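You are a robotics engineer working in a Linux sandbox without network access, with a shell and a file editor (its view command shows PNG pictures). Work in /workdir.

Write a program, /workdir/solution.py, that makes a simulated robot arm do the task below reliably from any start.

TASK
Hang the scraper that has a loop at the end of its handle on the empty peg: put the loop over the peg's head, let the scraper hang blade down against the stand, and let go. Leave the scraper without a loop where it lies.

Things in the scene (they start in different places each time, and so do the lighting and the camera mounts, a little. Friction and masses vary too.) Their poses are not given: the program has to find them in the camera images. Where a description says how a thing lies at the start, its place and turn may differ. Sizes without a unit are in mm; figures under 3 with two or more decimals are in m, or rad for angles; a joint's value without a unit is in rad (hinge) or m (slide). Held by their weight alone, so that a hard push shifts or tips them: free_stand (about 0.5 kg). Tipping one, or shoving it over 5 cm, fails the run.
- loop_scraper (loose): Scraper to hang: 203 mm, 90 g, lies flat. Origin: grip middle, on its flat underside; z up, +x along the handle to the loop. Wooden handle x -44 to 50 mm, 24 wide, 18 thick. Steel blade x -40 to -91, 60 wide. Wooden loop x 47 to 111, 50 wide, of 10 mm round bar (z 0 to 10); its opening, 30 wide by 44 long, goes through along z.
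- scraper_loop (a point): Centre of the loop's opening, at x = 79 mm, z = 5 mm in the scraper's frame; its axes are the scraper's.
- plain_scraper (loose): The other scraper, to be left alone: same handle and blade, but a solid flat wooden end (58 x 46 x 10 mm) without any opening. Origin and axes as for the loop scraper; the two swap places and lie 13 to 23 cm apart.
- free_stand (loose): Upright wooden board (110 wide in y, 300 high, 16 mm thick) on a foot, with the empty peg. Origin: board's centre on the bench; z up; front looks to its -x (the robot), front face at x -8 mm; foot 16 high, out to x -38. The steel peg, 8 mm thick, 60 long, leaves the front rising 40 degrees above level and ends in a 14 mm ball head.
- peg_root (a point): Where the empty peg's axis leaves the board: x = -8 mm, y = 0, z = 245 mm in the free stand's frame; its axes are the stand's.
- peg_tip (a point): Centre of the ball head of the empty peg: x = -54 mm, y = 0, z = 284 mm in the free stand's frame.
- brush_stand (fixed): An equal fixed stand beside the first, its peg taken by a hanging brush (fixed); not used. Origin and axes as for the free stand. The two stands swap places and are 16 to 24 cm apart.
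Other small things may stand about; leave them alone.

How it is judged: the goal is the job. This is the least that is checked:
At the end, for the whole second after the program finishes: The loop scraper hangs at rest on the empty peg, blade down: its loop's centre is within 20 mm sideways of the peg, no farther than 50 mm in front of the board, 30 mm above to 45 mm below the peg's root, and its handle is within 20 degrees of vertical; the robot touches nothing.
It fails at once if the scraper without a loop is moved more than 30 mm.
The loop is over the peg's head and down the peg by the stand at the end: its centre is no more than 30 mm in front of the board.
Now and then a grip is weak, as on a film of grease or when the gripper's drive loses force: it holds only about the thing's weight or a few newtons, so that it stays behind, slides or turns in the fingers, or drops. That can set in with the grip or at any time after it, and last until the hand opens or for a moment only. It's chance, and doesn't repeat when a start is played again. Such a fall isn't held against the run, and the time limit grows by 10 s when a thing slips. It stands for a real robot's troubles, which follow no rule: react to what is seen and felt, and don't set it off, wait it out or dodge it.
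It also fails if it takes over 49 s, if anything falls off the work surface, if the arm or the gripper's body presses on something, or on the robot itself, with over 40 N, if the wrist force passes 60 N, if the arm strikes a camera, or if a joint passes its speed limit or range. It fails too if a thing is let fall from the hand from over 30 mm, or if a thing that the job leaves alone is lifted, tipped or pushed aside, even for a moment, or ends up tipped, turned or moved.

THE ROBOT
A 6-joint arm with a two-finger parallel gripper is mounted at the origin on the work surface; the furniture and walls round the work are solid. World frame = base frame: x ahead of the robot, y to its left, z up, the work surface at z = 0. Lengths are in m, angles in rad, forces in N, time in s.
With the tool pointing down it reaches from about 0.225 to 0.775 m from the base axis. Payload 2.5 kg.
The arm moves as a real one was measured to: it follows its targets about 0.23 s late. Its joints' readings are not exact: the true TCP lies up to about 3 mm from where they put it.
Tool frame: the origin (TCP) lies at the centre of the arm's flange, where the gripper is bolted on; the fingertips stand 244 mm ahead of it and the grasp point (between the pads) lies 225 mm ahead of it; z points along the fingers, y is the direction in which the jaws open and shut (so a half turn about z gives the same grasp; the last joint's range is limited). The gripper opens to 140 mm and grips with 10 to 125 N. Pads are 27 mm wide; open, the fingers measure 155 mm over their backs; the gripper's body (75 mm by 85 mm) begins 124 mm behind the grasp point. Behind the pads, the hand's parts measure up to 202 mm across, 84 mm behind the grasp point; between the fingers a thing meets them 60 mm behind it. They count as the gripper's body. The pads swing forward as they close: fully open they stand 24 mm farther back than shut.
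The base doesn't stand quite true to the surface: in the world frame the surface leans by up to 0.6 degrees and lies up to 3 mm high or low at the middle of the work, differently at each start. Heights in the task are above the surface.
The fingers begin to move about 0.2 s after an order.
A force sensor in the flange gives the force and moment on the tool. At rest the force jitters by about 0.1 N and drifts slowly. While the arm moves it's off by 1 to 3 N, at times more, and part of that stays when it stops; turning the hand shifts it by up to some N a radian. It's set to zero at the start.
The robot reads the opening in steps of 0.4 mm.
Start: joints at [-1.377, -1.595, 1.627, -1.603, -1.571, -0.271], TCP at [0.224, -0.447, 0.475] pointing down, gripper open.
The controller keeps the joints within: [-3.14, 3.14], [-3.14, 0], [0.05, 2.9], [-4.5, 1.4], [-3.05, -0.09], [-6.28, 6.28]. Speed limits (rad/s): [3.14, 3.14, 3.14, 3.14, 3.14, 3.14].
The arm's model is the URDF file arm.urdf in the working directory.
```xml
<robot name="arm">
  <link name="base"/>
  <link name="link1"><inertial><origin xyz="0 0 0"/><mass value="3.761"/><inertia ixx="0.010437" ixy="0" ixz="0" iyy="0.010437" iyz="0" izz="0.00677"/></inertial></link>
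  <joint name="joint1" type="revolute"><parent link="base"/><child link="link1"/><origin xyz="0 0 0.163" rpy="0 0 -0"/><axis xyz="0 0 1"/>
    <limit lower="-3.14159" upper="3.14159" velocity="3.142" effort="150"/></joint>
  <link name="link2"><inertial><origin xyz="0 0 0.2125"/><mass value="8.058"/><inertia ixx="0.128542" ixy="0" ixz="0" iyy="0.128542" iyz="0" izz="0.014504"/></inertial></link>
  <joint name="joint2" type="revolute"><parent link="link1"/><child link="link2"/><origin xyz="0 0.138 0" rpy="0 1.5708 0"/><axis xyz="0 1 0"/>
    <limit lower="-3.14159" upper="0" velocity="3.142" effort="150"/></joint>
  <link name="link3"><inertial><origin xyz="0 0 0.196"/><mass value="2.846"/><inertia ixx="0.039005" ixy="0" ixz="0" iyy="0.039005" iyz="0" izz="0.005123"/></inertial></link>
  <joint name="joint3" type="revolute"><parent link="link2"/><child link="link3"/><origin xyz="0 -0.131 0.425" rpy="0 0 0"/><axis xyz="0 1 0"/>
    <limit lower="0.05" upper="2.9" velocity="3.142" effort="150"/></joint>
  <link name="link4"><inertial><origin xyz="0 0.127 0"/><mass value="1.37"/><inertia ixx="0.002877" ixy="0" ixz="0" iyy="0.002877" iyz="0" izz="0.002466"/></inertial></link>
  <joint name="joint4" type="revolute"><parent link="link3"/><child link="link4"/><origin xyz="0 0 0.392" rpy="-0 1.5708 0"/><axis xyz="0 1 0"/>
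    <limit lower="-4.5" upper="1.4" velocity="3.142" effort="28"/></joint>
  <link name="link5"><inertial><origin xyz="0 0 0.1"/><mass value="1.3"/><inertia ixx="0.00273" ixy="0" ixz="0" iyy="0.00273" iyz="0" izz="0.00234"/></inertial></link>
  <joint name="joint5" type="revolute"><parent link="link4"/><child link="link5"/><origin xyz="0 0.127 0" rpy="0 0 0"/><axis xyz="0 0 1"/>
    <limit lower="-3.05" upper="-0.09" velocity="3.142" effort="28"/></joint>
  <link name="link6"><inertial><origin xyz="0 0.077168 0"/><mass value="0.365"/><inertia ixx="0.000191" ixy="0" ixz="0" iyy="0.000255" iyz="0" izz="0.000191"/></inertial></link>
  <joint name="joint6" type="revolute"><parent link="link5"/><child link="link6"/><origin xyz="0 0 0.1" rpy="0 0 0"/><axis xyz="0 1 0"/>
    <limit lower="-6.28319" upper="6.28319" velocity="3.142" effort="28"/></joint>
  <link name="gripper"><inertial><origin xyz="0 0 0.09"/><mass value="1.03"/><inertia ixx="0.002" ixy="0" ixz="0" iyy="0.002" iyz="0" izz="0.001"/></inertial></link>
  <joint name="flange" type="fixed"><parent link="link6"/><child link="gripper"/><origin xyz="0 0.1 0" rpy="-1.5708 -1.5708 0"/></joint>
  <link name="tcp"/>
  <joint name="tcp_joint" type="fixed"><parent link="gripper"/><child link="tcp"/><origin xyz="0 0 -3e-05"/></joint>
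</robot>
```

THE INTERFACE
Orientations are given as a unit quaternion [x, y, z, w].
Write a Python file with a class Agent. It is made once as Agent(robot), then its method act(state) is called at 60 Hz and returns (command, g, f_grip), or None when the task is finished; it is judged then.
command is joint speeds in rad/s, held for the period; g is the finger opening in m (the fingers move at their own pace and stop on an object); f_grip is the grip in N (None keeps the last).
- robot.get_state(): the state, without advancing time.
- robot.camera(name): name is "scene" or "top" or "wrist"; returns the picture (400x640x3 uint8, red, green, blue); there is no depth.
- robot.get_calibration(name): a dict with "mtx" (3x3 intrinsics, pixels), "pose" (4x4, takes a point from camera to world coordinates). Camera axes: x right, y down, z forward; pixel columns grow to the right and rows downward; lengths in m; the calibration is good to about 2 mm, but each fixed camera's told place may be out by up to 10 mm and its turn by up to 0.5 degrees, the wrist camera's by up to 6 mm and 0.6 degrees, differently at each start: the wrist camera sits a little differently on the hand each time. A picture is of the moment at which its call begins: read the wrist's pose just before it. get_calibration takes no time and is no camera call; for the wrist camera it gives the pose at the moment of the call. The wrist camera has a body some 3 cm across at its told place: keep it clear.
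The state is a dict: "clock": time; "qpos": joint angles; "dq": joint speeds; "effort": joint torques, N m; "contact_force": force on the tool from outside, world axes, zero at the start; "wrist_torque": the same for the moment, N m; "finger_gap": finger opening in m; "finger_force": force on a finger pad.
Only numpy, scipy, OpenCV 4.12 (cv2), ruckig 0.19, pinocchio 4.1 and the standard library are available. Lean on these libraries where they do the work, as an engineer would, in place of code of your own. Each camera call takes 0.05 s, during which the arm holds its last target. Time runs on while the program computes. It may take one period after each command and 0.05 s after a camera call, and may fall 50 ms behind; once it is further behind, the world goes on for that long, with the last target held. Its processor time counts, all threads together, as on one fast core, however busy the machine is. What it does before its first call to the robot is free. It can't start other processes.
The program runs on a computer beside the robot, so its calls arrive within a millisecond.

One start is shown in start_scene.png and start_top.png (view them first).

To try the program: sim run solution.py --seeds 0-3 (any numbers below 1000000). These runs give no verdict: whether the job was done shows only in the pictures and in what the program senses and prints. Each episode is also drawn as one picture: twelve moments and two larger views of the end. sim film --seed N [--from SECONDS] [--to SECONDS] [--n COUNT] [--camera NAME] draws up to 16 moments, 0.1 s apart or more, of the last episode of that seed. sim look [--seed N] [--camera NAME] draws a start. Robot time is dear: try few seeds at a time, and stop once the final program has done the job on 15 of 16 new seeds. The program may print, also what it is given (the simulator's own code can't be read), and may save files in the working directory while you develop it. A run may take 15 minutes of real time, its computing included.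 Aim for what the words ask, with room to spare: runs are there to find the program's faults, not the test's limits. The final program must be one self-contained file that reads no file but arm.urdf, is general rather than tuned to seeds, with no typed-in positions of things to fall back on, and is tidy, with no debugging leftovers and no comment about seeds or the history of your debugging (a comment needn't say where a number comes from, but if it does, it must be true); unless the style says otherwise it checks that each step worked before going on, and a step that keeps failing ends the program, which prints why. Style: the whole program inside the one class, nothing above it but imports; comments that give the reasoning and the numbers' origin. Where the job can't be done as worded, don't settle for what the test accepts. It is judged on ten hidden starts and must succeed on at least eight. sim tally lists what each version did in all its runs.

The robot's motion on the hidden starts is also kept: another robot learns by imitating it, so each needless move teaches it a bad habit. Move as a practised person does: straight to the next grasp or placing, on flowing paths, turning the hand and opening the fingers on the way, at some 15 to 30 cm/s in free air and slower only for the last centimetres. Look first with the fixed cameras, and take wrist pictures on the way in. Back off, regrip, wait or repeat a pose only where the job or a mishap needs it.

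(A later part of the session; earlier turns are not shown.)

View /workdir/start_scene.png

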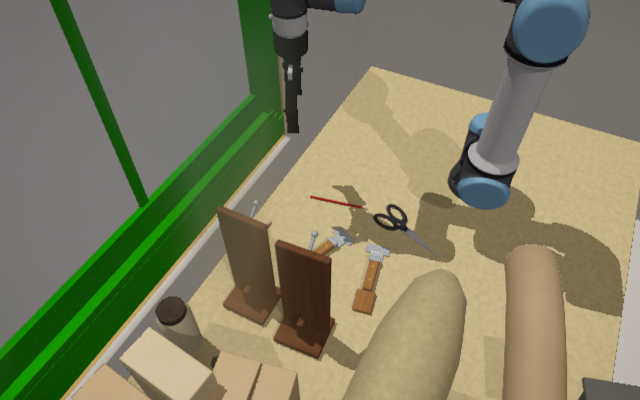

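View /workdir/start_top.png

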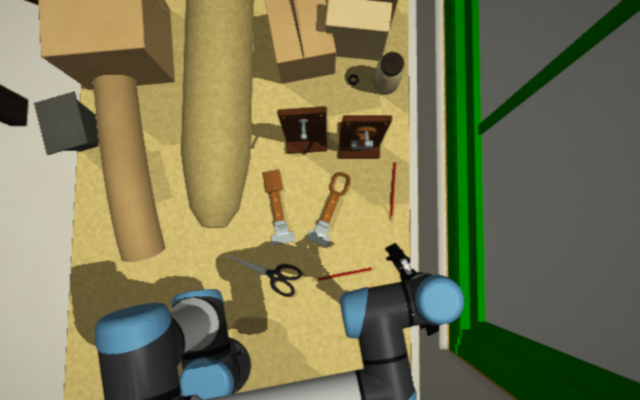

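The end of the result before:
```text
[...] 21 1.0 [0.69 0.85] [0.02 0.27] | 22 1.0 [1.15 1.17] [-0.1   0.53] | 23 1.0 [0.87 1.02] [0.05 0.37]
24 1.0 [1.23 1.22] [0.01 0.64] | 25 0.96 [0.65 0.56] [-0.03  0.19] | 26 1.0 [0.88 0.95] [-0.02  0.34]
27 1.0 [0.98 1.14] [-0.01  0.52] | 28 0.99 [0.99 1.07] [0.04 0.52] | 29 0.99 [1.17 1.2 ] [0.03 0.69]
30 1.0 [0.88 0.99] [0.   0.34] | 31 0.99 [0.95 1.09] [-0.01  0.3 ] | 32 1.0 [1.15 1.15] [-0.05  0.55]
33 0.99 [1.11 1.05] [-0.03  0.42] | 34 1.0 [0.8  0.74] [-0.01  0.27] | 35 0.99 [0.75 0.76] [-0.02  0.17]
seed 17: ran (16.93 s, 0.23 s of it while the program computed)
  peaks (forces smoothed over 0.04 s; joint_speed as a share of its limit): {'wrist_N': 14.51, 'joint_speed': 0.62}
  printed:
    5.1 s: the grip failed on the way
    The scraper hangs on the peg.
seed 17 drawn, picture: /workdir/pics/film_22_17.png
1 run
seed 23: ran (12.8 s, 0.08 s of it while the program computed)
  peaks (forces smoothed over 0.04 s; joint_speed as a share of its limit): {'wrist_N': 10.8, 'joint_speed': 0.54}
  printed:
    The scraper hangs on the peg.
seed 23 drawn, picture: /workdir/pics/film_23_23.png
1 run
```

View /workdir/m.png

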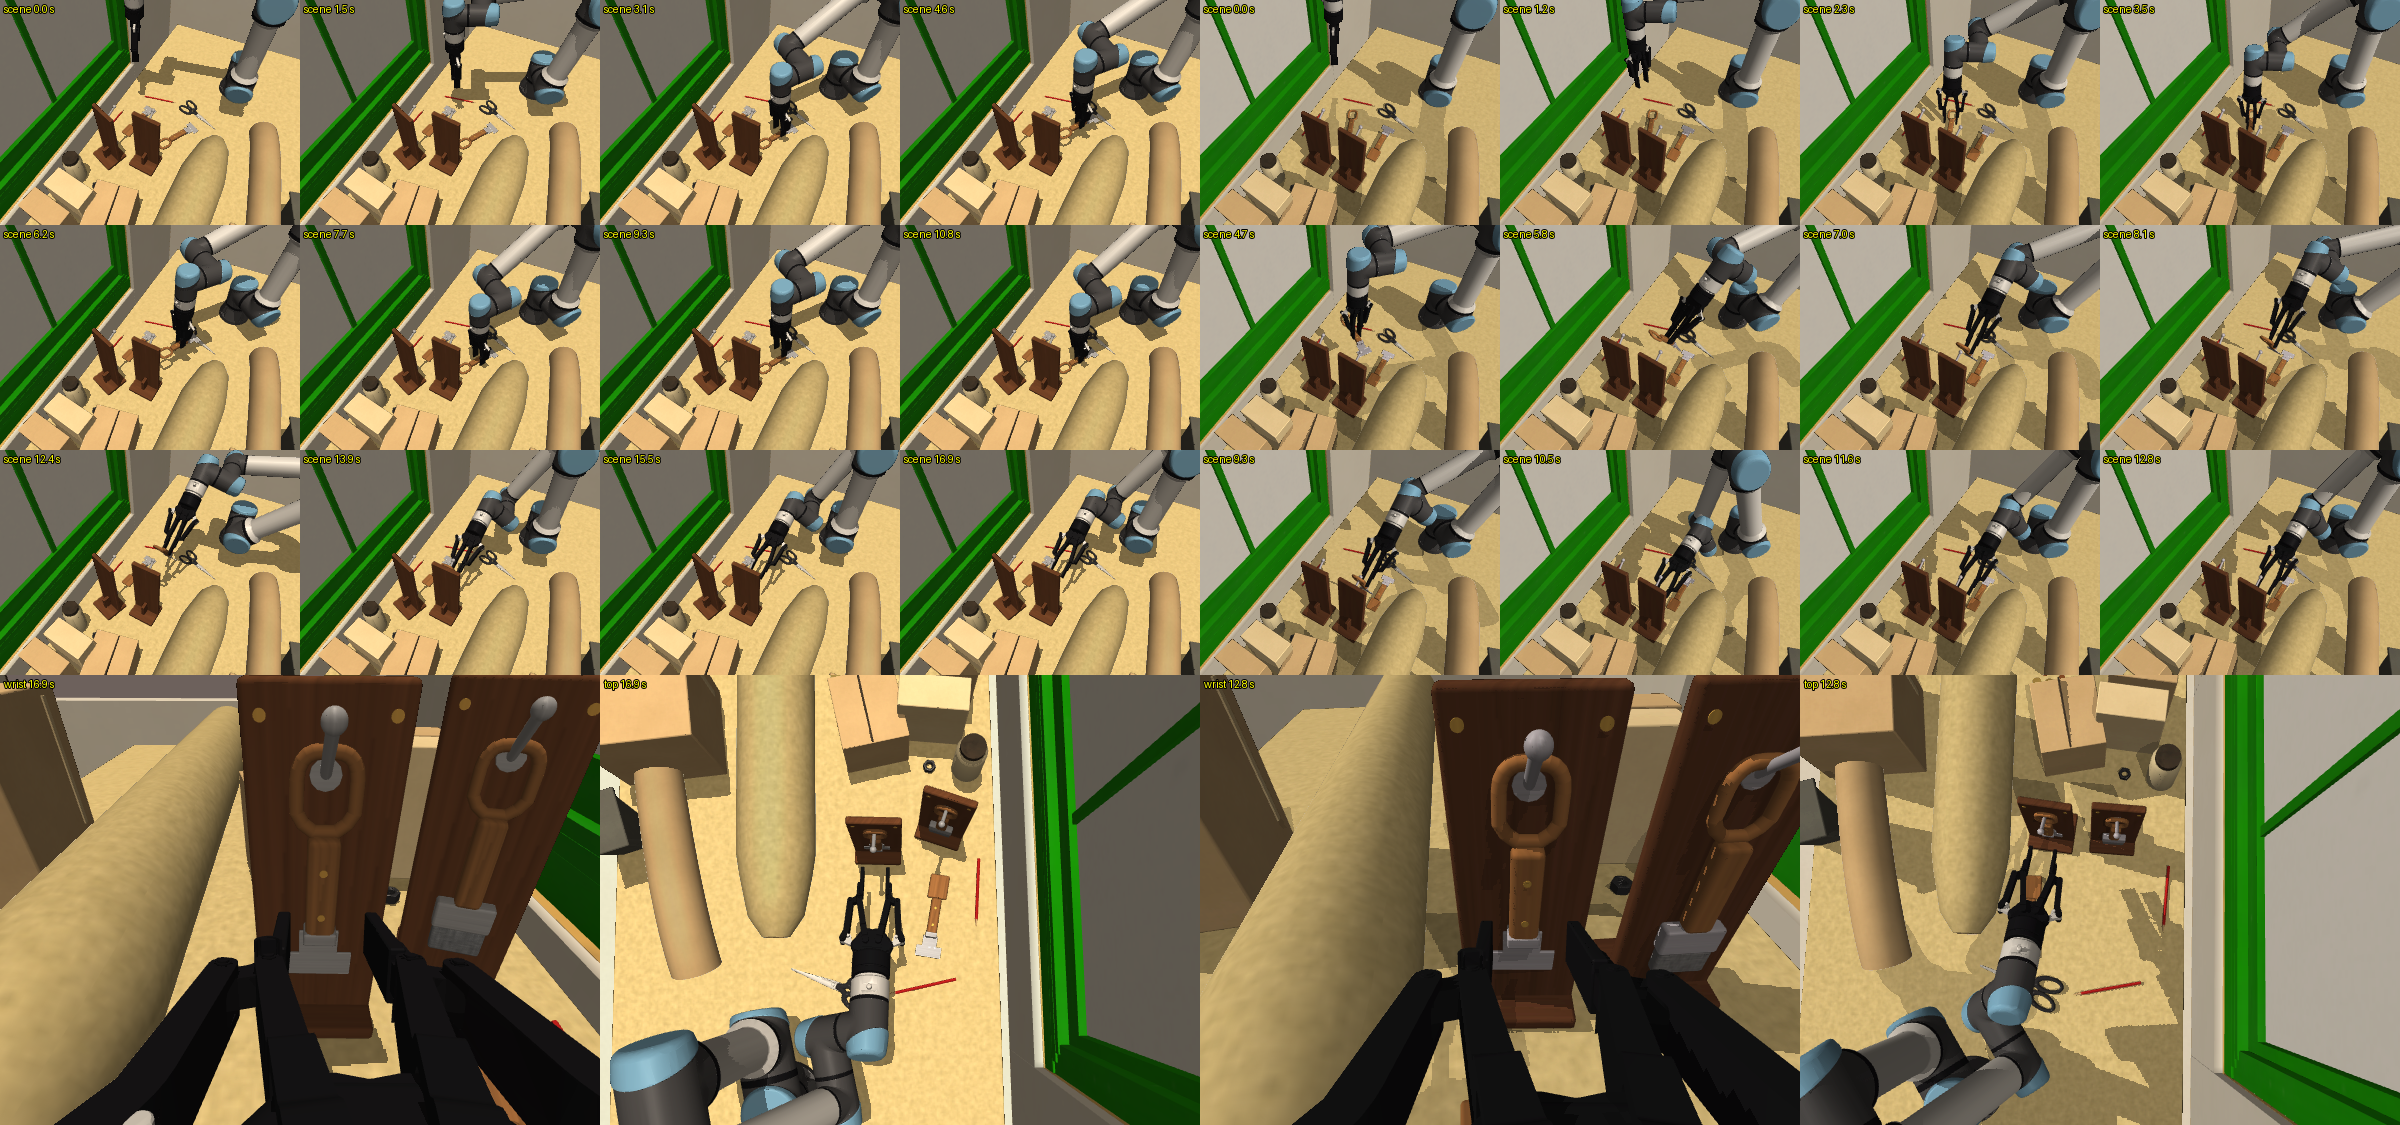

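```bash
cd /workdir; sed -n 1,440p solution.py; awk 'length>100{print FILENAME":"FNR": "$0}' solution.py; wc -l solution.py
```

```text
import cv2
import numpy as np
import pinocchio as pin


class Agent:
    """Hangs the scraper that has a loop on the empty peg.

    The top camera finds the things roughly. The wrist camera, calibrated on the fingertips,
    measures them on the way in. The handle is gripped with that camera on the loop's side, so
    that it later sees loop and peg in one picture and its own errors cancel. Threading is done
    by sight: a newton or so at the peg rocks the 0.5 kg stand, less than the force sensor's error.

    A pose is (x, y, z, yaw, pitch); the jaws always open level, so no roll is needed. The hand's
    frame lies at the grasp point, z towards the flange and x towards the camera's side.
    Shapes are written in mm, everything else in m, rad, s and N.
    """

    DT = 1 / 60
    LAG = 0.23                    # the arm's stated delay
    SPEED, TURN_RATE = 0.20, 1.3  # means over a free move; the peaks are 1.5 times these
    JOINT_RATE = 2.4              # three quarters of the joints' limit
    OPENING = 0.046               # 11 mm to spare on each side of the 24 mm handle
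    EMPTY_GAP = 0.012             # half the handle's width: nothing is held below this
    GRIP_FORCE = 45.0             # ample for 90 g
    FIRM = 10.0                   # a weak grip gives only a few newtons
    HOVER = 0.075                 # height of the last, straight descent onto the handle
    MARGIN = 0.02                 # room kept between the hand and the stands
    ATTEMPTS = 5

    # From the task's description.
    LOOP = np.array([0.079, 0.0, 0.005])
    LOOP_BAR = np.array([0.106, 0.0, 0.005])  # axis of the bar by which the scraper hangs
    # Underside up, the scraper keeps its frame at the loop; the handle then reaches this far below.
    FLIP_DEPTH = 0.008
    PEG_ROOT = np.array([-0.008, 0.0, 0.245])
    PEG_TIP = np.array([-0.054, 0.0, 0.284])
    PEG_AXIS = (PEG_TIP - PEG_ROOT) / np.linalg.norm(PEG_TIP - PEG_ROOT)

    def __init__(self, robot):
        cv2.setNumThreads(1)
        self.robot = robot
        self.arm = pin.buildModelFromUrdf("arm.urdf")
        self.arm_data = self.arm.createData()
        self.tcp = self.arm.getFrameId("tcp")
        self.flange = np.diag([1.0, -1.0, -1.0, 1.0])  # hand frame to tool frame, and back
        self.flange[2, 3] = 0.225
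        self.build_shapes()

        self.state = None
        self.joints = None         # the joint targets sent so far
        self.time = 0.0            # the moves' clock; it stands still while the target is held
        self.moves = []
        self.goal = None           # the hand's pose once all moves have ended
        self.home = self.home_joints = None
        self.opening, self.force = self.OPENING, self.GRIP_FORCE
        self.last_firm = 0.0       # when the fingers last pressed firmly
        self.mount_fix = np.eye(4)
        self.bench = 0.0           # the bench's height as the hand finds it
        self.stands = None         # poses of the free stand and the brush stand
        self.scraper = None        # the scraper's pose on the bench
        self.first_place = None    # where it lay at the start: a place known to be clear
        self.grip = None           # the scraper's pose in the hand's frame
        self.flipped = False       # whether a fall has left it underside up
        self.false_finds = []      # poses at which a close look showed no loop
        self.tip_height = 0.003    # fingertips over the bench: the pads cover most of the handle
        self.skew = 0.0            # the hand's heading at the peg, less the stand's
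        self.job = self.work()

    def act(self, state):
        self.state = state
        if state["finger_force"] > self.FIRM:
            self.last_firm = state["clock"]
        if self.joints is None:
            self.joints = self.home_joints = np.array(state["qpos"])
            hand = self.hand_frame(self.joints)
            self.home = np.r_[hand[:3, 3], np.arctan2(hand[1, 0], hand[0, 0]), 0.0]
            self.goal = self.home
        try:
            next(self.job)
        except StopIteration:
            return None
        # If a joint would run too fast, the clock is slowed, which keeps the hand on its path.
        step = self.solve_joints(self.pose_at(self.time + self.DT), self.joints) - self.joints
        share = 1 / max(1.0, np.abs(step).max() / (self.JOINT_RATE * self.DT))
        self.time += share * self.DT
        self.joints = self.joints + share * step
        return share * step / self.DT, self.opening, self.force

    # ------------------------------------------------------------------ the job
    # Each step is a generator that yields once a period and returns what went wrong, or None.

    def work(self):
        trouble = self.survey()
        if trouble:
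            print("Giving up:", trouble)
            return
        for _ in range(self.ATTEMPTS):
            for step in (self.locate, self.pick, self.carry, self.thread, self.release):
                trouble = yield from step()
                if trouble:
                    break
            if trouble:
                print(f"{self.state['clock']:.1f} s: {trouble}")
                trouble = yield from self.recover(trouble)
            if not trouble:
                print("The scraper hangs on the peg.")
                return
        print(f"Giving up after {self.ATTEMPTS} attempts:", trouble)

    def survey(self):
        """Calibrate the wrist camera on the open fingertips and find the stands."""
        view = self.look("wrist")
        # The spreads are the mount's stated errors, with 0.6 degrees taken at the fingertips.
        seen, quality = self.fit(self.seen_from(view["hand"], view), self.finger_outline, np.zeros(5),
                                 search=(0.008, 0.008, 0.005, 0, 0),
                                 spread=(0.006, 0.006, 0.005, 0.01, 0))
        if quality > 0.6:
            self.mount_fix = np.linalg.inv(self.frame(seen))
        else:
            print("The fingertips are not clear to see; using the wrist camera's told place.")
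        for _ in range(self.ATTEMPTS):
            self.stands = self.find_stands(self.look("top"))
            if self.stands is not None:
                return None
        return "the two stands were not found"

    def locate(self):
        """Find the scraper on the bench; move the arm only if no camera has a clear view of it."""
        overlook = np.r_[self.stands[0, :2] - (0.28, 0), self.home[2], self.stands[0, 3], 0]
        best, self.scraper = 0.3, None
        for lookout in (None, overlook):
            if lookout is not None:
                yield from self.until(self.travel(lookout) + self.LAG)
            for camera in ("top", "wrist", "scene"):
                pose, score = self.find_scraper(self.look(camera))
                if score > best:
                    best, self.scraper = score, pose
                if best > 0.62:  # more than the plain scraper can score
                    return None
        # Fallen onto something, it scores less; the close look in pick() will tell.
        return "the scraper with the loop is not to be seen" if self.scraper is None else None

    def pick(self):
        """Reach for the handle, correct by two wrist pictures on the way, and grip it."""
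        # Of the equal headings, take the one with the least turning there and on to the stand.
        middle = (self.goal[3] + self.stands[0, 3]) / 2
        self.scraper[3] = middle + (self.scraper[3] - middle + np.pi) % (2 * np.pi) - np.pi
        self.grip = self.choose_grip()
        if self.grip is None:
            return "the scraper lies too close to a stand to be gripped"
        self.choose_skew()
        up = np.array([0, 0, self.HOVER, 0, 0])
        arrival = self.travel(self.grasp_pose(self.grip) + up)

        rough = self.scraper
        for moment in (arrival - 0.3, arrival, arrival + 0.4):
            yield from self.until(moment)
            view = self.look("wrist")
            if self.measure_scraper(view, self.possible_lies(), (0.03, 0.03, 0, 0.1, 0)):
                break
        else:
            self.false_finds.append(rough)
            return "the wrist camera does not confirm the scraper"
        if self.first_place is not None:  # it has fallen, so it may lie tilted or among things
            grip = self.choose_grip(view)
            self.grip = self.grip if grip is None else grip
        correction = self.move(self.grasp_pose(self.grip) + up, 0.55)
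        arrival = self.move(self.grasp_pose(self.grip), 1.15)
        yield from self.until(correction)
        if self.measure_scraper(self.look("wrist"), [(self.scraper, self.flipped)],
                                (0.006, 0.006, 0, 0, 0)):
            self.move(self.grasp_pose(self.grip), arrival - self.time)
        if self.first_place is None:
            # The top camera's error is nearly the same at the stands as at the scraper.
            self.stands[:, :3] += self.scraper[:3] - rough[:3]
            self.first_place, self.bench = self.scraper.copy(), self.scraper[2]
        self.false_finds = []

        if not (yield from self.until(arrival + 0.05, self.bump_test(8))):
            yield from self.recoil()
            self.tip_height += 0.003
            return "the fingers met something on the way down"
        # The fingers start 0.2 s late, by when the arm has caught up.
        self.opening, self.force = 0.0, self.GRIP_FORCE
        yield from self.until(self.time + 0.8, lambda: self.state["finger_force"] > self.FIRM)
        yield from self.until(self.time + 0.05)
        if self.grip_failed() or self.state["finger_gap"] > 0.03:
            self.opening = self.OPENING
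            yield from self.until(self.time + 0.3)
            return "the fingers did not close firmly on the handle"
        return None

    def carry(self):
        """Lift the scraper and turn it upright on the way to a place in line with the peg."""
        # Rising first clears the things on the bench before the scraper swings round over them.
        self.move(self.goal + (0, 0, 0.14, 0, 0), 1.0)
        if not (yield from self.until(self.time + 0.35, self.grip_failed)):
            return "the grip did not hold"
        if self.grip[4] > 0.2 and np.linalg.norm(self.scraper[:2] - self.first_place[:2]) > 0.03:
            # Tilted that far back, the hand could not bring the scraper near to upright.
            yield from self.until(self.time + 0.65, self.grip_failed)
            return "it fell close to a stand and needs a new grip in the open"
        arrival = self.travel(self.entry_pose(), self.grip)
        if not (yield from self.until(self.time + 0.25, self.grip_failed)):
            return "the grip did not hold"
        if not self.measure_grip(self.look("wrist")):
            return "the scraper slipped as it was lifted"
        self.move(self.entry_pose(), arrival - self.time)
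        if not (yield from self.until(arrival - 0.25, self.grip_failed)):
            return "the grip failed on the way"
        return None

    def thread(self):
        """Pass the loop over the head and down the peg, turning the scraper to hang."""
        for _ in range(self.ATTEMPTS):
            if (yield from self.pass_over_head()):
                break
            # Something slipped or is out of line: stop, and see how things stand.
            self.halt()
            yield from self.until(self.time + self.LAG, self.grip_failed)
            view = self.look("wrist")
            if not self.measure_grip(view) or self.grip_failed():
                return "the scraper slipped at the peg"
            self.measure_stand(view)
            if self.loop_on_peg():
                self.move(self.seated_pose(), 1.1)
                break
            yield from self.back_off()
            yield from self.until(self.travel(self.entry_pose(), self.grip) - 0.25, self.grip_failed)
        else:
            return "the loop could not be lined up with the peg"
        # From here on the peg catches the scraper, whatever the grip does.
        end = max(start + duration for start, duration, *_ in self.moves)
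        if not (yield from self.until(end + 0.05, self.bump_test())):
            self.halt()
        return None

    def pass_over_head(self):
        """One flowing try. Returns whether the loop is over the head and on its way down."""
        start, force, bumped = self.time, self.state["finger_force"], self.bump_test()

        def upset():
            return bumped() or self.grip_failed() or self.state["finger_force"] < 0.5 * force

        self.move(self.threaded_pose(), 1.35)
        # The loop gets to the head at 0.8 s, so both pictures' corrections must be done by then.
        # The first may be blurred by the motion; only the second has to show the stand.
        for moment, duration, limit, needed in ((0.2, 0.45, 0.025, False), (0.52, 0.3, 0.01, True)):
            if not (yield from self.until(start + moment, upset)):
                return False
            view = self.look("wrist")
            if not self.measure_grip(view) or (not self.measure_stand(view) and needed):
                return False
            pose = self.threaded_pose()
            if self.loop_error(pose) > limit:
                return False
            self.move(pose, duration)
        if not (yield from self.until(start + 0.9, upset)):
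            return False
        arrival = self.move(self.seated_pose(), 1.1)
        if not (yield from self.until(start + 1.3, upset)):
            return False
        view = self.look("wrist")
        if not (self.measure_grip(view) and self.measure_stand(view) and self.loop_on_peg()):
            return False
        self.move(self.seated_pose(), arrival - self.time)
        return True

    def back_off(self):
        """If the loop is beside or under the peg, draw it straight out from the board."""
        stand = self.frame(self.stands[0])
        bar = self.place(self.goal, self.place(self.grip, self.LOOP_BAR))
        x, y, z = (bar - stand[:3, 3]) @ stand[:3, :3] - self.PEG_TIP
        if x > -0.02 and np.hypot(y, z) < 0.1:
            pose = self.goal - np.r_[(x + 0.035) * stand[:3, 0], 0, 0]
            yield from self.until(self.move(pose, 0.7) - 0.25)

    def release(self):
        """Let go, draw the fingers back, and see that the scraper hangs at rest."""
        self.opening = self.OPENING
        if (yield from self.until(self.time + 1.0, lambda: self.state["finger_gap"] > 0.03)):
            return "the fingers did not open"
        # Raising the wrist meanwhile keeps the elbow from folding any further.
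        back = np.r_[0.05 * self.frame(self.goal)[:3, 2], 0, 0.2]
        yield from self.until(self.move(self.goal + back, 0.8) - 0.2)
        # Three pictures, a quarter of its 0.7 s period apart, cannot all miss a swing.
        blades = []
        for _ in range(40):
            blades.append(self.hanging_blade(self.look("wrist")))
            seen = [blade for blade in blades[-3:] if blade is not None]
            if len(seen) == 3 and np.all(np.ptp(seen, axis=0) < (0.0015, 0.004)):
                break
            if len(blades) >= 6 and all(blade is None for blade in blades[-6:]):
                return "the scraper is not on the peg"
            yield from self.until(self.time + 0.12)
        else:
            print("The scraper still sways a little.")
        return None

    def recover(self, trouble):
        """Free the hand for another attempt. Returns None if the scraper hangs after all."""
        self.halt()
        if self.opening == 0:
            if self.loop_on_peg():
                return (yield from self.release())
            if not self.hand_empty():
                self.measure_grip(self.look("wrist"))
                yield from self.back_off()
                yield from self.put_down()
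            self.opening = self.OPENING
            yield from self.until(self.time + 0.45)  # the fingers open, and what fell settles
            if self.hanging_blade(self.look("wrist")) is not None:
                return (yield from self.release())
        rise = self.bench + 0.1 - self.goal[2]
        if rise > 0.02:
            yield from self.until(self.move(self.goal + (0, 0, rise, 0, 0), 0.6))
        return trouble

    def put_down(self):
        """Lay a badly held scraper where it first lay, as level as the hand has room for."""
        for pitch in np.linspace(np.clip(-self.grip[4], -0.8, 0.8), 0, 9):
            pose = self.hand_pose(self.grip, np.zeros(3), self.first_place[:3],
                                  self.first_place[3], pitch + self.grip[4])
            balls = self.balls(self.grip)
            lowest = (self.place(pose, balls[:, :3])[:, 2] - balls[:, 3]).min()
            pose[2] += self.bench - lowest
            if self.clearance(pose) > 0.005:
                break
        if np.abs(pose - self.goal)[[0, 1, 3]] @ (1, 1, 0.1) > 0.04:  # no longer over that place
            arrival = self.travel(pose + (0, 0, 0.12, 0, 0), self.grip)
            yield from self.until(arrival - 0.5, self.hand_empty)
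        if not self.hand_empty():
            self.force = 15.0  # lightly held, it gives way if one end meets the bench early
            arrival = self.move(pose, 1.4)
            if (yield from self.until(arrival - 0.8, self.hand_empty)):
                if not (yield from self.until(arrival, self.bump_test(8))):
                    yield from self.recoil()
        self.halt()

    def recoil(self):
        """After a bump from below, take back the 15 mm or so by which the target leads the arm."""
        self.halt()
        yield from self.until(self.move(self.goal + (0, 0, 0.015, 0, 0), 0.1))

    def hand_empty(self):
        return self.state["finger_gap"] < self.EMPTY_GAP

    def grip_failed(self):
        """The scraper is gone, or the fingers have lost their force for more than a moment."""
        return self.hand_empty() or self.state["clock"] - self.last_firm > 0.3

    def bump_test(self, limit=12):
        """A test for a new force that is well beyond the sensor's 3 N error in motion."""
        before = np.array(self.state["contact_force"])
        return lambda: np.linalg.norm(self.state["contact_force"] - before) > limit

    # ------------------------------------------------------------------ where the hand goes

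    def hand_pose(self, grip, point, target, yaw, pitch):
        """The hand pose that brings a point of the scraper, turned as given, to a target."""
        pose = np.array([0, 0, 0, yaw, pitch - grip[4]])
        pose[:3] = target - self.place(pose, self.place(grip, point))
        return pose

    def grasp_pose(self, grip):
        return self.hand_pose(grip, np.zeros(3), self.scraper[:3], *self.scraper[3:])

    def choose_grip(self, view=None):
        """Take the handle's middle, the hand tilted over the loop by 15 degrees if there is room.

        The hand then still slopes down when the scraper is upright, which keeps the wrist off
        the bench and joint 4 off its limit. Given a view, the fingers also avoid what it shows.
        """
        best, chosen = -np.inf, None
        # The 27 mm pads fit between ferrule and loop from x = -15 to 30 mm.
        shifts = (0,) if self.first_place is None else (0, -0.015, 0.015, 0.03)
        for tilt, shift in self.grid(np.radians(np.arange(-30, 16, 5)), shifts):
            # The pads' lowest corner: 19 mm past the grasp point and half of 27 mm aside.
            height = (self.tip_height + 0.019 * np.cos(tilt) + 0.0135 * abs(np.sin(tilt))
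                      - self.flipped * self.FLIP_DEPTH)
            grip = np.array([0, 0, 0, 0, -tilt])
            grip[:3] = -self.place(grip, np.array([shift + 0.015 * np.sin(tilt), 0, height]))
            descent = self.grasp_pose(grip) + np.outer(np.linspace(0, 0.08, 5), (0, 0, 1, 0, 0))
            room = self.clearance(descent)
            # 10 degrees of tilt are worth 5 mm of room.
            worth = min(room, self.MARGIN) + 0.03 * tilt - 0.1 * abs(shift)
            if view is not None:
                worth -= 0.05 * self.clutter(view, shift)
            if room > 0 and worth > best:
                best, chosen = worth, grip
        return chosen

    def choose_skew(self):
        """Face the board squarely, unless the brush stand or the arm's own limits are in the way."""
        skews, costs = np.radians((0, -7, 7, -14, 14, -21, 21)), []
        for self.skew in skews:
            poses = np.linspace(self.entry_pose(), self.seated_pose(), 6)
            lean = poses[-1, 4] + self.grip[4] + np.pi / 2
            lack = max(0, self.MARGIN - self.clearance(poses, self.grip, self.stands[1:]))
            costs.append(lean + 0.6 * abs(self.skew) + 20 * lack)
        self.skew = skews[np.argmin(costs)]

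    def peg_pose(self, point, target, lean):
        """Hold a point of the scraper at a target in the stand's frame, its blade leaning out.

        It leans further if the hand cannot be lowered that far: the joints keep 0.18 rad of their
        range (which also keeps the wrist from its singularity) and the wrist 11 cm of height.
        """
        target, yaw = self.place(self.stands[0], target), self.stands[0, 3] + self.skew
        joints, reached = self.home_joints, None
        # A hand sloping down by 0.9 rad is within easy reach; lower it from there.
        # A skewed hand swings out over whatever lies beside the stands, so it stays steeper.
        slopes = np.linspace(0.9, 0.18 + 0.35 * abs(self.skew), 19)
        for trial in np.unique(np.maximum(self.grip[4] + slopes, lean))[::-1]:
            pose = self.hand_pose(self.grip, point, target, yaw, trial - np.pi / 2)
            joints = self.solve_joints(pose, joints, steps=15)
            room = np.minimum(joints - self.arm.lowerPositionLimit,
                              self.arm.upperPositionLimit - joints).min()
            if reached is not None and (room < 0.18 or self.arm_data.oMi[4].translation[2] < 0.11):
                break
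            reached = pose
        return reached

    def entry_pose(self):
        """The loop 55 mm short of the head, leaning so as to face nearly along the peg."""
        return self.peg_pose(self.LOOP, self.PEG_TIP + 0.055 * self.PEG_AXIS, np.radians(28))

    def threaded_pose(self):
        """The loop 22 mm past the head."""
        return self.peg_pose(self.LOOP, self.PEG_TIP - 0.022 * self.PEG_AXIS, np.radians(22))

    def seated_pose(self):
        """All but hanging: the loop's end bar 2 mm off the peg and 7 mm off the board."""
        above_peg = np.cross((0, 1, 0), self.PEG_AXIS)
        # A skewed loop has one side nearer to the board, and a flipped scraper its handle.
        out = 0.025 + 0.02 * abs(self.skew) + self.flipped * self.FLIP_DEPTH
        target = self.PEG_ROOT + out * self.PEG_AXIS + 0.011 * above_peg
        return self.peg_pose(self.LOOP_BAR, target, np.radians(2))

solution.py:115:         seen, quality = self.fit(self.seen_from(view["hand"], view), self.finger_outline, np.zeros(5),
solution.py:230:             yield from self.until(self.travel(self.entry_pose(), self.grip) - 0.25, self.grip_failed)
solution.py:395:         """Face the board squarely, unless the brush stand or the arm's own limits are in the way."""
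solution.py:750:         return [(self.scraper + (0, 0, 0.1 * abs(pitch) + flipped * self.FLIP_DEPTH, 0, pitch), flipped)
solution.py:758:             pose, quality = self.fit(view, self.scraper_outlines[flipped], guess, search, spread, hidden)
solution.py:761:             _, opening = self.fit(view, self.opening_outline, pose, np.zeros(5), np.zeros(5), hidden)
solution.py:770:         spots = self.grid((-13, -6, 0, 6, 13), (-32, -26, -20, 20, 26, 32), 5) / 1000 + (shift, 0, 0)
solution.py:804:         origin = self.PEG_ROOT + (-0.002 - self.flipped * self.FLIP_DEPTH, 0, 0.016 - self.LOOP_BAR[0])
solution.py:809:         if quality < 0.42 or np.linalg.norm(self.place(pose, self.LOOP_BAR) - self.LOOP_BAR) > 0.018:
solution.py:844:         here, ahead = self.project(view, self.place(pose, np.array([points, points + 1e-3 * along])))
solution.py:849:         change = self.sample(view["colour"], pixels - step) - self.sample(view["colour"], pixels + step)
893 solution.py
```

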